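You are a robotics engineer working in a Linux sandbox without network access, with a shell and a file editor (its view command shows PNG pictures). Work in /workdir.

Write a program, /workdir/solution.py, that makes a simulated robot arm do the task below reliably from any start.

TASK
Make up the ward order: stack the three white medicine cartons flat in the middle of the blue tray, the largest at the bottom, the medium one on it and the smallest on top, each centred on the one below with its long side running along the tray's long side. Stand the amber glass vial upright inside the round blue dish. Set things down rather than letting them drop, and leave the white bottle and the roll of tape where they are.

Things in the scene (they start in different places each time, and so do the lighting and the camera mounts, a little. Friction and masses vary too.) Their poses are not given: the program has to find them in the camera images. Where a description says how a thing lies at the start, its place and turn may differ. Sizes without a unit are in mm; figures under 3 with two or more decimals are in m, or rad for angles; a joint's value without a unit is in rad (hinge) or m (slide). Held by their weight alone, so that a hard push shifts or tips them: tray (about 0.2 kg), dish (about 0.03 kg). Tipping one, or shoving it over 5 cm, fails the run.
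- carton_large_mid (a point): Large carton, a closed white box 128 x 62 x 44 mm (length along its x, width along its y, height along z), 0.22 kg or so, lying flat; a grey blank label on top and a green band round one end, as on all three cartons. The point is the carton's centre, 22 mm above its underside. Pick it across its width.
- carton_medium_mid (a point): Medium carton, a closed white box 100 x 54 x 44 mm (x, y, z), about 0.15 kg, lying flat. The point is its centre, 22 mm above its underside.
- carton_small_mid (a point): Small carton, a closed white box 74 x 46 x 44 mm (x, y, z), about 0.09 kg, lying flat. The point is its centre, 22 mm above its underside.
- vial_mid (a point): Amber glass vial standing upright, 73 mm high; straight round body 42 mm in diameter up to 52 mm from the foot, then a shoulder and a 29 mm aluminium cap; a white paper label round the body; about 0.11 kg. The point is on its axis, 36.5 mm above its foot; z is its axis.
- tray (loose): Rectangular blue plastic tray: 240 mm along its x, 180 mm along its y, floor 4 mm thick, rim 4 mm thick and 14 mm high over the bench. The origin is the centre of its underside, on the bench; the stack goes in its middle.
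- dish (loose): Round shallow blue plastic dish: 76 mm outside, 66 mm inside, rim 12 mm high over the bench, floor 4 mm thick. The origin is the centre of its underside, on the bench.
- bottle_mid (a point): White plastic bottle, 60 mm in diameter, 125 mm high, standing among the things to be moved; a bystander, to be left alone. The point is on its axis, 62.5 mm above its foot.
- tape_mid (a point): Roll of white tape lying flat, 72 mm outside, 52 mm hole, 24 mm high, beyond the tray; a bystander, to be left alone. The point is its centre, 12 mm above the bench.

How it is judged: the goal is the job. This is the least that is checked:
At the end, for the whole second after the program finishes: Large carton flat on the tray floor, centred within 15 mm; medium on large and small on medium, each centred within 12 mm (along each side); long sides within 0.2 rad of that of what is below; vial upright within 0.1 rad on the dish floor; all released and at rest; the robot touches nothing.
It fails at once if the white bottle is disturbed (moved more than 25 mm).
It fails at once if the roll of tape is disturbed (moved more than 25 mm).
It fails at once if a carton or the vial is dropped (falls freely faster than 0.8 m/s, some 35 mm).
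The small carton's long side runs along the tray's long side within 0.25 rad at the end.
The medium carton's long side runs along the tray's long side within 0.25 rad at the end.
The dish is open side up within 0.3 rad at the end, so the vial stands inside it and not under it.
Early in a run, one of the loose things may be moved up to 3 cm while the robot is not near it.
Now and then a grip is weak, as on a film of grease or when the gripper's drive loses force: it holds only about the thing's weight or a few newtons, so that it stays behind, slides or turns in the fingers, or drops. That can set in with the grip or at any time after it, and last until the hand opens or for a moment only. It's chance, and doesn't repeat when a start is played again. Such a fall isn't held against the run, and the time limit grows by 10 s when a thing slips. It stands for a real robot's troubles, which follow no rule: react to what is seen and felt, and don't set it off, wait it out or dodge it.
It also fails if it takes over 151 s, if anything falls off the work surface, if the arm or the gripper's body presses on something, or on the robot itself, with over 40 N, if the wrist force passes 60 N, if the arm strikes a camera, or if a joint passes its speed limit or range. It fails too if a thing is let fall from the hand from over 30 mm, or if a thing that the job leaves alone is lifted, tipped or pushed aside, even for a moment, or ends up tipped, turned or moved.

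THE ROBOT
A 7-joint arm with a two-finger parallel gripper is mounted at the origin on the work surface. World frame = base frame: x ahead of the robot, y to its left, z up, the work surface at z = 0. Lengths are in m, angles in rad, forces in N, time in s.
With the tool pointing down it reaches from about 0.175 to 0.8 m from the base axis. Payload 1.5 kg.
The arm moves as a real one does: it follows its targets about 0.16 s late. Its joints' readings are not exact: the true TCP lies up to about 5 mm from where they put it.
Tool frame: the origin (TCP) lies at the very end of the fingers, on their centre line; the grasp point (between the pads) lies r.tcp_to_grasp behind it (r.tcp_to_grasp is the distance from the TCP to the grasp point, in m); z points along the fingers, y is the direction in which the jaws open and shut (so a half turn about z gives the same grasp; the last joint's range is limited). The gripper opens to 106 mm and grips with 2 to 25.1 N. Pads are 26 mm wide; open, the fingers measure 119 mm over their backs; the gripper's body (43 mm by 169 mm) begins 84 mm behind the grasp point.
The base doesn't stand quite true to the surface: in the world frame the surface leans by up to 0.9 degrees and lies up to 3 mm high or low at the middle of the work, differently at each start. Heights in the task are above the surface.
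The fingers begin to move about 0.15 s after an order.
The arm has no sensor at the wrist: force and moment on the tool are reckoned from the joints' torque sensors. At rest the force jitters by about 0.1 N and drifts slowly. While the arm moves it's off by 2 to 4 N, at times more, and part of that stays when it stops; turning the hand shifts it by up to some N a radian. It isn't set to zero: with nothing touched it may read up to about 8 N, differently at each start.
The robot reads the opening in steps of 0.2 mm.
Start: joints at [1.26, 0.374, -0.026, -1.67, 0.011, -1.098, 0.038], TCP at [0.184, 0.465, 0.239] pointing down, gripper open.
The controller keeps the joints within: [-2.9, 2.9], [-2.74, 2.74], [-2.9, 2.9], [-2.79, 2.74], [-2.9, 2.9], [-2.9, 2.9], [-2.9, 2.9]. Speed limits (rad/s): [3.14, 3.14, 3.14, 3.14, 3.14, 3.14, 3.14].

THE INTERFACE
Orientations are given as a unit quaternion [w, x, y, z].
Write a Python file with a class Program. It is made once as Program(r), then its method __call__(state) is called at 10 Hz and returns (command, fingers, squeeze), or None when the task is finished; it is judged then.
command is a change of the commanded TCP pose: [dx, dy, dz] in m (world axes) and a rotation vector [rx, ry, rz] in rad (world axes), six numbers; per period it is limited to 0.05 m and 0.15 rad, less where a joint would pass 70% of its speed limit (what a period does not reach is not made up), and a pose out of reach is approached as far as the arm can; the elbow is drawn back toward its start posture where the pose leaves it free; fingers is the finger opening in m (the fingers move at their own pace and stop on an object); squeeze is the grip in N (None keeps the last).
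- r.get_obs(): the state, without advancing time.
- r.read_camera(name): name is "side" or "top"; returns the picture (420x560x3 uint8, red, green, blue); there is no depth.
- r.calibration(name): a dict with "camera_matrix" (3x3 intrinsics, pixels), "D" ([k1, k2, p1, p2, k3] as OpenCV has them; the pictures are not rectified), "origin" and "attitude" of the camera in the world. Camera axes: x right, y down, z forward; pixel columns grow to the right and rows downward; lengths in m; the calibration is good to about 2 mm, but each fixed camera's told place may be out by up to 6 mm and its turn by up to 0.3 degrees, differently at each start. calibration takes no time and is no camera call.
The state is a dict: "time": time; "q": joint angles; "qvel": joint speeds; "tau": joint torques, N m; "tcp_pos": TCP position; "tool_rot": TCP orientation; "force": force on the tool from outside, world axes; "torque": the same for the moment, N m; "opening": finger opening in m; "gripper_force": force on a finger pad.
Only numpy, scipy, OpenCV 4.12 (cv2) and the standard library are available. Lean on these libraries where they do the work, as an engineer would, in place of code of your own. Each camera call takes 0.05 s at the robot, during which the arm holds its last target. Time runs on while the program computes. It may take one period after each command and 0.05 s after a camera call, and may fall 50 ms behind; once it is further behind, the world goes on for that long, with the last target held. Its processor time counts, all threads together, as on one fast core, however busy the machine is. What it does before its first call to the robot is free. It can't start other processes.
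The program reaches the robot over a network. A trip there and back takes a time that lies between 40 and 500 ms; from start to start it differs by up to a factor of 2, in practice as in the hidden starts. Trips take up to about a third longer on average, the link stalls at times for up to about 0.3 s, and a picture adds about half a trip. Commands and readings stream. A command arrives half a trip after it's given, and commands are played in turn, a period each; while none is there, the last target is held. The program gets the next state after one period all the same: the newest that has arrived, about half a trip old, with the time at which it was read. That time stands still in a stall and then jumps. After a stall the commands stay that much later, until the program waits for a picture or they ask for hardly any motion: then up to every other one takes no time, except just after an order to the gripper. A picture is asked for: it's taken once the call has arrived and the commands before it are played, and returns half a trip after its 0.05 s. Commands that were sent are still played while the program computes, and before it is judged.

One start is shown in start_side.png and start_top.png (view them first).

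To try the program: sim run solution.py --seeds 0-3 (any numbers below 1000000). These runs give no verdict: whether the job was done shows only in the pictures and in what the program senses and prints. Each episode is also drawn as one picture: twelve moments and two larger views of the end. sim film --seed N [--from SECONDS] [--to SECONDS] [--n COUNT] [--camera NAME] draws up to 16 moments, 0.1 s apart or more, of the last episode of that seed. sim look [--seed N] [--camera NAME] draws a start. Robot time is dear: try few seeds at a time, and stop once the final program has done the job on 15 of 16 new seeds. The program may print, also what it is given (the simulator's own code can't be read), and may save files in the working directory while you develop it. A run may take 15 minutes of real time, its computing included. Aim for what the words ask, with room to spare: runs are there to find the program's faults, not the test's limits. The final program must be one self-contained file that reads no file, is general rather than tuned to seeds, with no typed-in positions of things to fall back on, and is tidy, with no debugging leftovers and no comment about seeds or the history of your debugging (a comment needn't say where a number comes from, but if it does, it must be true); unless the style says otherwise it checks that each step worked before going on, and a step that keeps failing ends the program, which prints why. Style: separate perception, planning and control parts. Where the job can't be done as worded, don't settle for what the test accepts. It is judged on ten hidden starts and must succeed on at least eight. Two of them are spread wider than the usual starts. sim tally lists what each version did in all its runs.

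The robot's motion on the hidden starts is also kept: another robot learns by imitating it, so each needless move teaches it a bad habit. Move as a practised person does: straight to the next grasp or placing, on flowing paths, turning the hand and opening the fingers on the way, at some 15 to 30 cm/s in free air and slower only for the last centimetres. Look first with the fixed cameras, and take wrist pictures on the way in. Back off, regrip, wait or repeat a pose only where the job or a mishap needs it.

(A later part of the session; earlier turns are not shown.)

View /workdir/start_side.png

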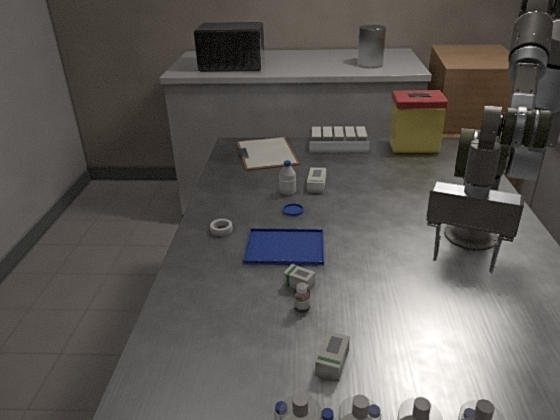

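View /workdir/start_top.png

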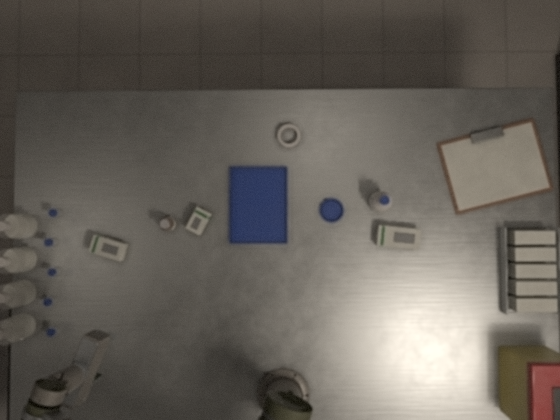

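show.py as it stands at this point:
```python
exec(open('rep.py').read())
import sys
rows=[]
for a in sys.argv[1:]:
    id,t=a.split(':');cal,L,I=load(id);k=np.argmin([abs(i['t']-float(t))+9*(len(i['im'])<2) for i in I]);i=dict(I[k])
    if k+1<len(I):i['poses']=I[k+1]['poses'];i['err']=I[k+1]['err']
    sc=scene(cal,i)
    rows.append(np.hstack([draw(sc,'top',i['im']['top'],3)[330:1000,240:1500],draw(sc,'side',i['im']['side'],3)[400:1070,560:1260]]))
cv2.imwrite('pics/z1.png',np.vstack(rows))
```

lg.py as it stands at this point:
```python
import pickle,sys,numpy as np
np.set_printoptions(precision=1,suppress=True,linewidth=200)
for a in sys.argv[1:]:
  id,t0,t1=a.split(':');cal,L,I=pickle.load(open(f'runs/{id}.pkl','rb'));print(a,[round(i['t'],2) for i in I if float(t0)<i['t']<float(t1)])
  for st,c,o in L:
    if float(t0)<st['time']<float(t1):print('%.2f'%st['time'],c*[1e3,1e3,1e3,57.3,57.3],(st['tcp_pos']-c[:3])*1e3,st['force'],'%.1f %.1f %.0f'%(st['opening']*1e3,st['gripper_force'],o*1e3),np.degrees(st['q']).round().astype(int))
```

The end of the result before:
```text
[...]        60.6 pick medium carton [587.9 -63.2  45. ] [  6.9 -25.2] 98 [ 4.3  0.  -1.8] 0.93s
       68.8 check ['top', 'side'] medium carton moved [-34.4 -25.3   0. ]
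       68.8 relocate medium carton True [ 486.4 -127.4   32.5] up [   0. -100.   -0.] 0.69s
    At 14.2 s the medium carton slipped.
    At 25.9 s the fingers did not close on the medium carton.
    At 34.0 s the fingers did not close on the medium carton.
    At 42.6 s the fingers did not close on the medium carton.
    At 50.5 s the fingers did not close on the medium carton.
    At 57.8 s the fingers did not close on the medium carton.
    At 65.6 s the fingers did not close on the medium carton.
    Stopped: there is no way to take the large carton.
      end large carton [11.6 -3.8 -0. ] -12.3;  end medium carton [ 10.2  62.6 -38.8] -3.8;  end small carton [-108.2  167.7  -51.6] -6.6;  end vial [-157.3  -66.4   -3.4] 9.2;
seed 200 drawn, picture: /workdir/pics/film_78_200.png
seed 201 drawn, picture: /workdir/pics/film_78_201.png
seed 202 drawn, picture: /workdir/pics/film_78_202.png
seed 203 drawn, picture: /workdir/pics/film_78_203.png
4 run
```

```bash
cd /workdir; sim film --seed 200 --from 19.9 --to 21 --n 8; sim film --seed 202 --from 10 --to 11.1 --n 8;  python3 show.py 75008:58.7 89437:17.5 89437:29; python3 lg.py 89437:7.4:8.9 89437:22:26
```

View /workdir/pics/z1.png

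```text
picture: /workdir/pics/part_1_200.png
picture: /workdir/pics/part_2_202.png
89437:7.4:8.9 [8.28]
7.42 [545.3 -18.9  90.3   2.5  -0. ] [33.4 62.2 -0.4] [-2.4  6.5 -0.9] 62.0 16.0 0 [ 11  41  -7 -89   6 -50 -15]
7.52 [535.5 -38.   89.2  -1.9  -0. ] [33.4 62.2  1.3] [-2.4  6.3  0.5] 62.0 16.0 0 [ 10  40  -8 -91   7 -49 -13]
7.61 [527.4 -53.8  85.   -5.5  -0. ] [32.7 60.6  6. ] [-2.3  7.3 -1.6] 62.0 16.0 0 [  9  40  -9 -92   7 -48 -11]
7.72 [522.2 -63.9  77.3  -7.8  -0. ] [27.2 49.9 13.4] [-1.9  6.9 -1.4] 62.0 16.0 0 [  7  39 -10 -94   8 -47  -9]
7.82 [519.6 -68.9  66.6  -8.9  -0. ] [20.1 35.9 22.7] [-2.   6.  -1.1] 62.0 16.0 0 [  6  39 -11 -95   9 -47  -8]
7.92 [519.1 -69.9  52.2  -9.2  -0. ] [12.2 20.4 33.4] [-1.2  6.4 -0.2] 62.0 16.0 0 [  5  39 -11 -97  10 -46  -7]
8.02 [519.1 -69.9  41.8  -9.2  -0. ] [ 6.6  9.2 37.6] [-0.9  5.7 -0.4] 62.0 16.0 0 [  4  39 -11 -98  10 -44  -6]
8.11 [519.1 -69.9  51.5  -9.2  -0. ] [ 3.7  2.8 19. ] [-0.7  5.1  1.8] 64.6 0.0 0 [  3  40 -11 -98  10 -43  -5]
8.33 [519.1 -69.9  51.5  -9.2  -0. ] [ 1.  -3.7 -1. ] [-8.3  6.9 30.9] 66.0 13.1 88 [  2  41 -11 -99  10 -41  -5]
8.48 [519.1 -69.9  51.5  -9.2  -0. ] [ 0.3 -9.6 -2.2] [-7.2  2.3 24.8] 66.0 11.3 88 [  1  41 -11 -99  10 -40  -4]
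8.58 [519.1 -69.9  51.5  -9.2  -0. ] [ 1.3 -4.  -0.3] [-4.1  3.8 11.8] 58.4 16.8 88 [  2  41 -10 -99  10 -40  -4]
8.68 [519.1 -69.9  51.5  -9.2  -0. ] [ 2.7 -0.5  0.7] [-2.6  6.4 11.5] 65.8 5.1 88 [  1  41 -10 -99  10 -40  -4]
8.78 [519.1 -69.9  54.7  -9.2  -0. ] [ 2.6 -0.4 -3.4] [-1.1  5.3  4.1] 82.7 1.6 88 [  1  41  -9 -99   9 -40  -4]
8.88 [519.1 -70.   64.1  -9.2  -0. ] [  2.6   0.1 -13.2] [-0.6  5.5  3.5] 87.5 1.2 98 [   1   41   -9 -100    9  -40   -4]
89437:22:26 [23.53]
22.08 [ 482.7 -130.2   43.3   -7.6   25.2] [ 0.4 -1.   6.7] [-2.5  5.4  5.5] 56.0 0.8 56 [-13  49   3 -83  -4 -72  -1]
22.18 [ 482.7 -130.2   41.4   -7.6   25.2] [ 0.5 -0.7  6.6] [-1.8  5.9  5.5] 56.0 0.8 56 [-13  50   3 -84  -4 -72  -1]
22.28 [ 482.7 -130.2   39.4   -7.6   25.2] [ 0.5 -0.6  6.5] [-2.2  6.2  4.9] 56.0 0.8 56 [-13  50   3 -84  -4 -72  -1]
22.38 [ 482.7 -130.2   37.4   -7.6   25.2] [ 0.4 -0.6  6.5] [-1.6  6.   4.8] 56.0 0.9 56 [-13  50   3 -84  -4 -72  -1]
22.49 [ 482.7 -130.2   35.5   -7.6   25.2] [ 0.4 -0.7  6.4] [-2.2  5.6  4.6] 56.0 1.0 56 [-13  50   3 -84  -4 -71  -1]
22.58 [ 482.7 -130.2   33.5   -7.6   25.2] [ 0.4 -0.8  6.6] [-2.3  5.3  4.6] 56.0 1.1 56 [-13  50   3 -84  -4 -71  -1]
22.68 [ 482.7 -130.2   31.6   -7.6   25.2] [ 0.4 -0.8  6.6] [-2.3  4.9  5.6] 56.0 1.2 56 [-13  50   3 -84  -4 -71  -1]
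22.78 [ 482.7 -130.2   30.5   -7.6   25.2] [ 0.4 -0.9  5.7] [-2.8  4.4  5.5] 56.0 1.3 56 [-13  51   3 -84  -4 -71  -1]
22.88 [ 482.7 -130.2   29.5   -7.6   25.2] [ 0.4 -1.   4.8] [-3.1  4.3  5.6] 56.0 1.4 56 [-13  51   3 -84  -4 -71  -1]
22.98 [ 482.7 -130.2   28.5   -7.6   25.2] [ 0.4 -1.1  4. ] [-2.   4.9  5.8] 56.0 1.6 56 [-13  51   3 -84  -4 -71  -1]
23.08 [ 482.7 -130.2   28.5   -7.6   25.2] [ 0.4 -0.7  2.3] [-1.4  4.6  5.2] 56.0 1.4 0 [-13  51   3 -84  -4 -70  -1]
23.18 [ 482.7 -130.2   28.5   -7.6   25.2] [0.4 0.  1. ] [-1.3  5.1  4.5] 56.0 1.3 0 [-13  51   3 -84  -4 -70  -1]
23.69 [ 482.7 -130.2   28.5   -7.6   25.2] [ 0.7  1.2 -0.6] [-1.6  7.3  5.9] 52.4 14.9 0 [-13  51   4 -84  -4 -70  -1]
23.79 [ 482.7 -130.2   28.5   -7.6   25.2] [ 0.7  1.2 -0.6] [-1.4  7.9  5.6] 52.4 14.8 0 [-13  51   4 -84  -4 -70  -1]
23.89 [ 482.7 -130.2   28.5   -7.6   25.2] [ 0.7  1.2 -0.6] [-1.4  8.2  5.9] 52.4 14.8 0 [-13  51   4 -84  -4 -70  -1]
23.98 [ 482.7 -130.2   28.5   -7.6   25.2] [ 0.7  1.1 -0.6] [-1.3  8.8  6. ] 52.4 14.8 0 [-13  51   4 -84  -4 -70  -1]
24.05 [ 482.7 -130.2   28.5   -7.6   25.2] [ 0.7  1.1 -0.6] [-1.3  9.3  6.2] 52.4 14.8 0 [-13  51   4 -84  -4 -70  -1]
24.05 [ 482.7 -130.2   28.5   -7.6   25.2] [ 0.7  1.1 -0.6] [-1.3  9.3  6.2] 52.4 14.8 0 [-13  51   4 -84  -4 -70  -1]
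24.28 [ 482.7 -130.2   28.5   -7.6   25.2] [ 0.6  0.6 -0.6] [-1.   9.9  7. ] 52.4 14.9 0 [-13  51   4 -84  -4 -70  -1]
24.38 [ 482.7 -130.2   28.5   -7.6   25.2] [ 0.5  0.  -0.6] [-1.3  9.8  6.6] 52.4 14.8 0 [-14  51   4 -84  -4 -70  -1]
24.48 [ 482.7 -130.2   28.5   -7.6   25.2] [ 0.5 -0.  -0.6] [-1.   9.7  7. ] 52.4 14.8 0 [-14  51   4 -84  -4 -70  -1]
24.58 [ 482.7 -130.2   28.5   -7.6   25.2] [ 0.5 -0.  -0.6] [-1.1  9.9  7.3] 52.4 14.9 0 [-14  51   4 -84  -4 -70  -1]
24.69 [ 482.7 -130.2   28.5   -7.6   25.2] [ 0.5 -0.  -0.6] [-1.  10.1  7.4] 52.4 14.9 0 [-14  51   4 -84  -4 -70  -1]
24.79 [ 482.7 -130.2   28.5   -7.6   25.2] [ 0.5 -0.  -0.6] [-0.8 10.1  7.7] 52.4 14.9 0 [-14  51   4 -84  -4 -70  -1]
24.89 [ 482.7 -130.2   28.5   -7.6   25.2] [ 0.5 -0.  -0.6] [-1.   9.8  7.8] 52.4 14.9 0 [-14  51   4 -84  -4 -70  -1]
24.98 [ 482.7 -130.2   28.5   -7.6   25.2] [ 0.5 -0.  -0.7] [-0.9 10.   7.9] 52.4 14.9 0 [-14  51   4 -84  -4 -70  -1]
25.09 [ 482.7 -130.2   28.5   -7.6   25.2] [ 0.5 -0.  -0.7] [-1.1 10.1  8. ] 52.4 14.9 0 [-14  51   4 -84  -5 -70  -1]
25.19 [ 482.7 -130.2   28.5   -7.6   25.2] [ 0.5 -0.  -0.7] [-0.8 10.1  8.3] 52.4 14.9 0 [-14  51   4 -84  -5 -70  -1]
25.29 [ 482.7 -130.2   28.5   -7.6   25.2] [ 0.5 -0.  -0.7] [-1.  10.2  7.9] 52.4 14.9 0 [-14  51   4 -84  -5 -70   0]
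25.39 [ 482.7 -130.2   28.5   -7.6   25.2] [ 0.5 -0.  -0.7] [-1.  10.3  7.8] 52.4 14.9 0 [-14  51   4 -84  -5 -70   0]
25.49 [ 482.7 -130.2   28.5   -7.6   25.2] [ 0.5 -0.  -0.7] [-0.8 10.2  7.8] 52.4 14.9 0 [-14  51   4 -84  -5 -70   0]
25.58 [ 482.7 -130.2   28.5   -7.6   25.2] [ 0.5 -0.  -0.7] [-1.  10.1  7.8] 52.4 14.9 56 [-14  51   4 -84  -5 -70   0]
25.70 [ 482.7 -130.2   28.5   -7.6   25.2] [ 0.5 -0.  -0.7] [-0.9 10.2  7.8] 52.4 14.9 56 [-14  51   4 -84  -5 -70   0]
25.79 [ 482.7 -130.2   28.5   -7.6   25.2] [ 0.5 -0.  -0.7] [-1.  10.1  7.7] 52.4 14.9 56 [-14  51   4 -84  -5 -70   0]
25.88 [ 482.7 -130.2   28.5   -7.6   25.2] [ 0.5 -0.4 -1. ] [-0.9  8.3  5.1] 54.0 1.7 56 [-14  51   4 -84  -5 -70   0]
25.98 [ 482.7 -130.2   28.5   -7.6   25.2] [ 0.3 -1.3 -1.1] [-1.3  8.3  4. ] 55.8 1.4 56 [-14  51   4 -84  -5 -70   0]
```

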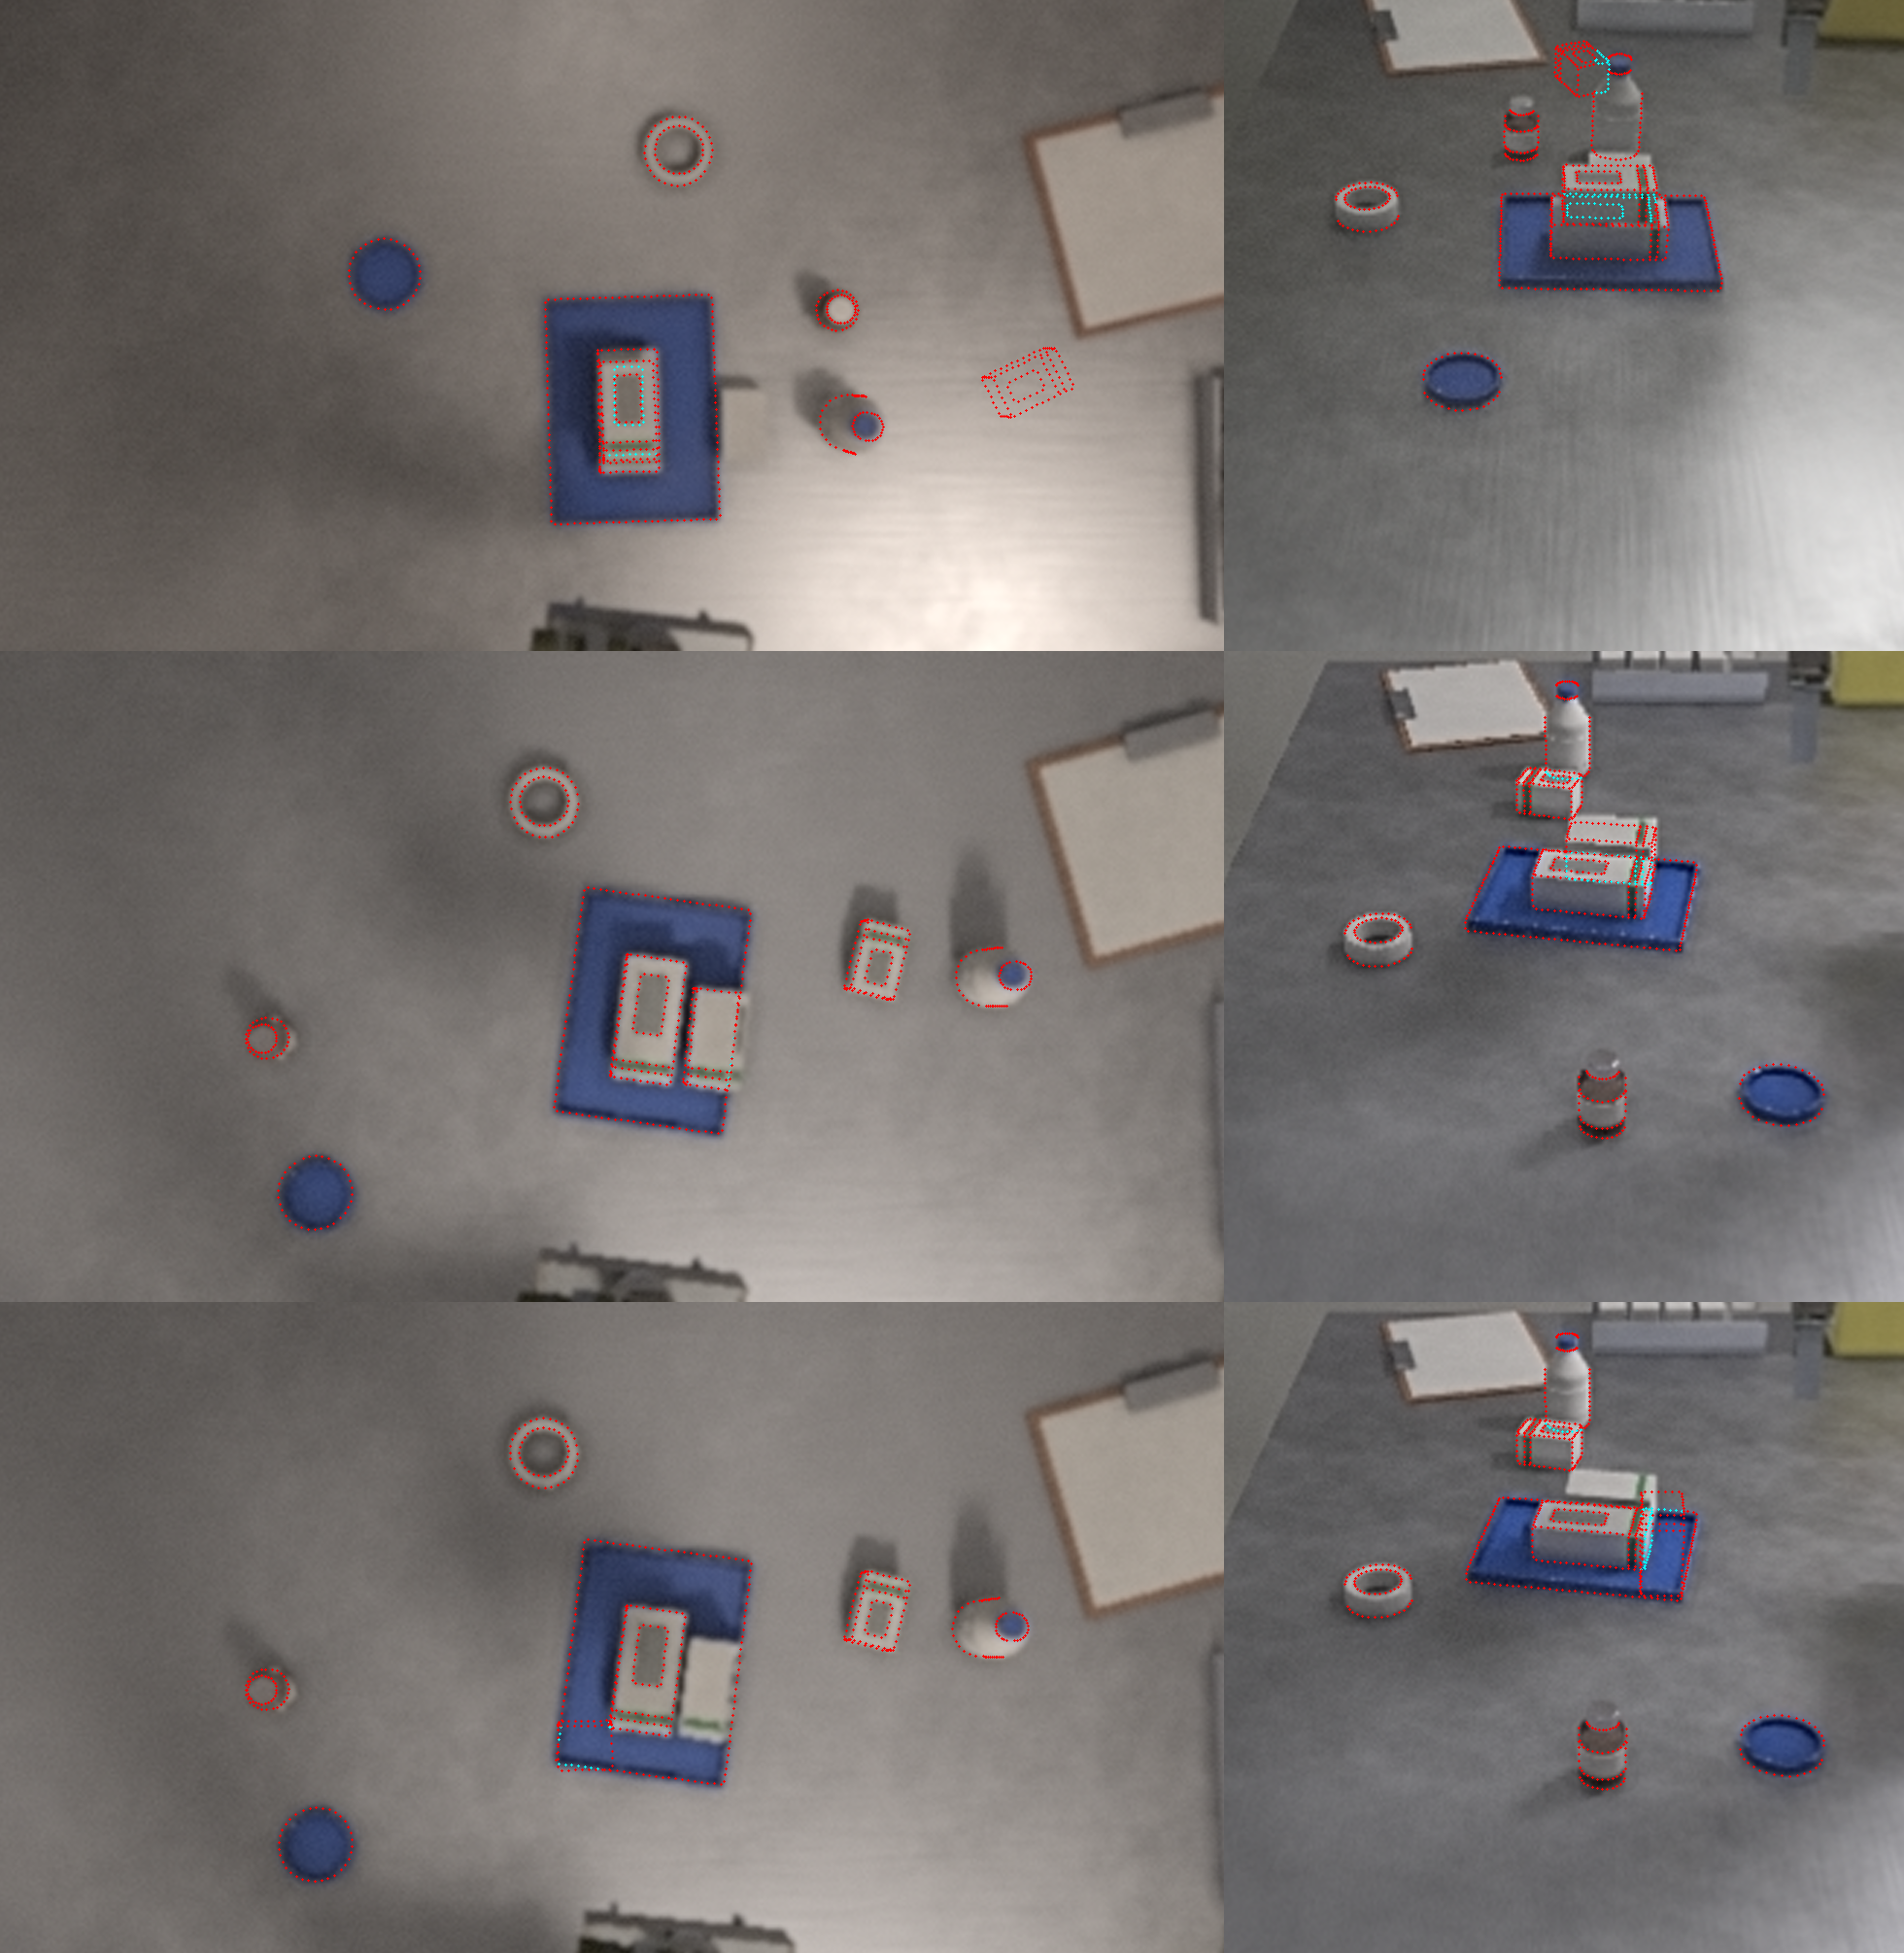

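View /workdir/pics/part_1_200.png

View /workdir/pics/part_2_202.png

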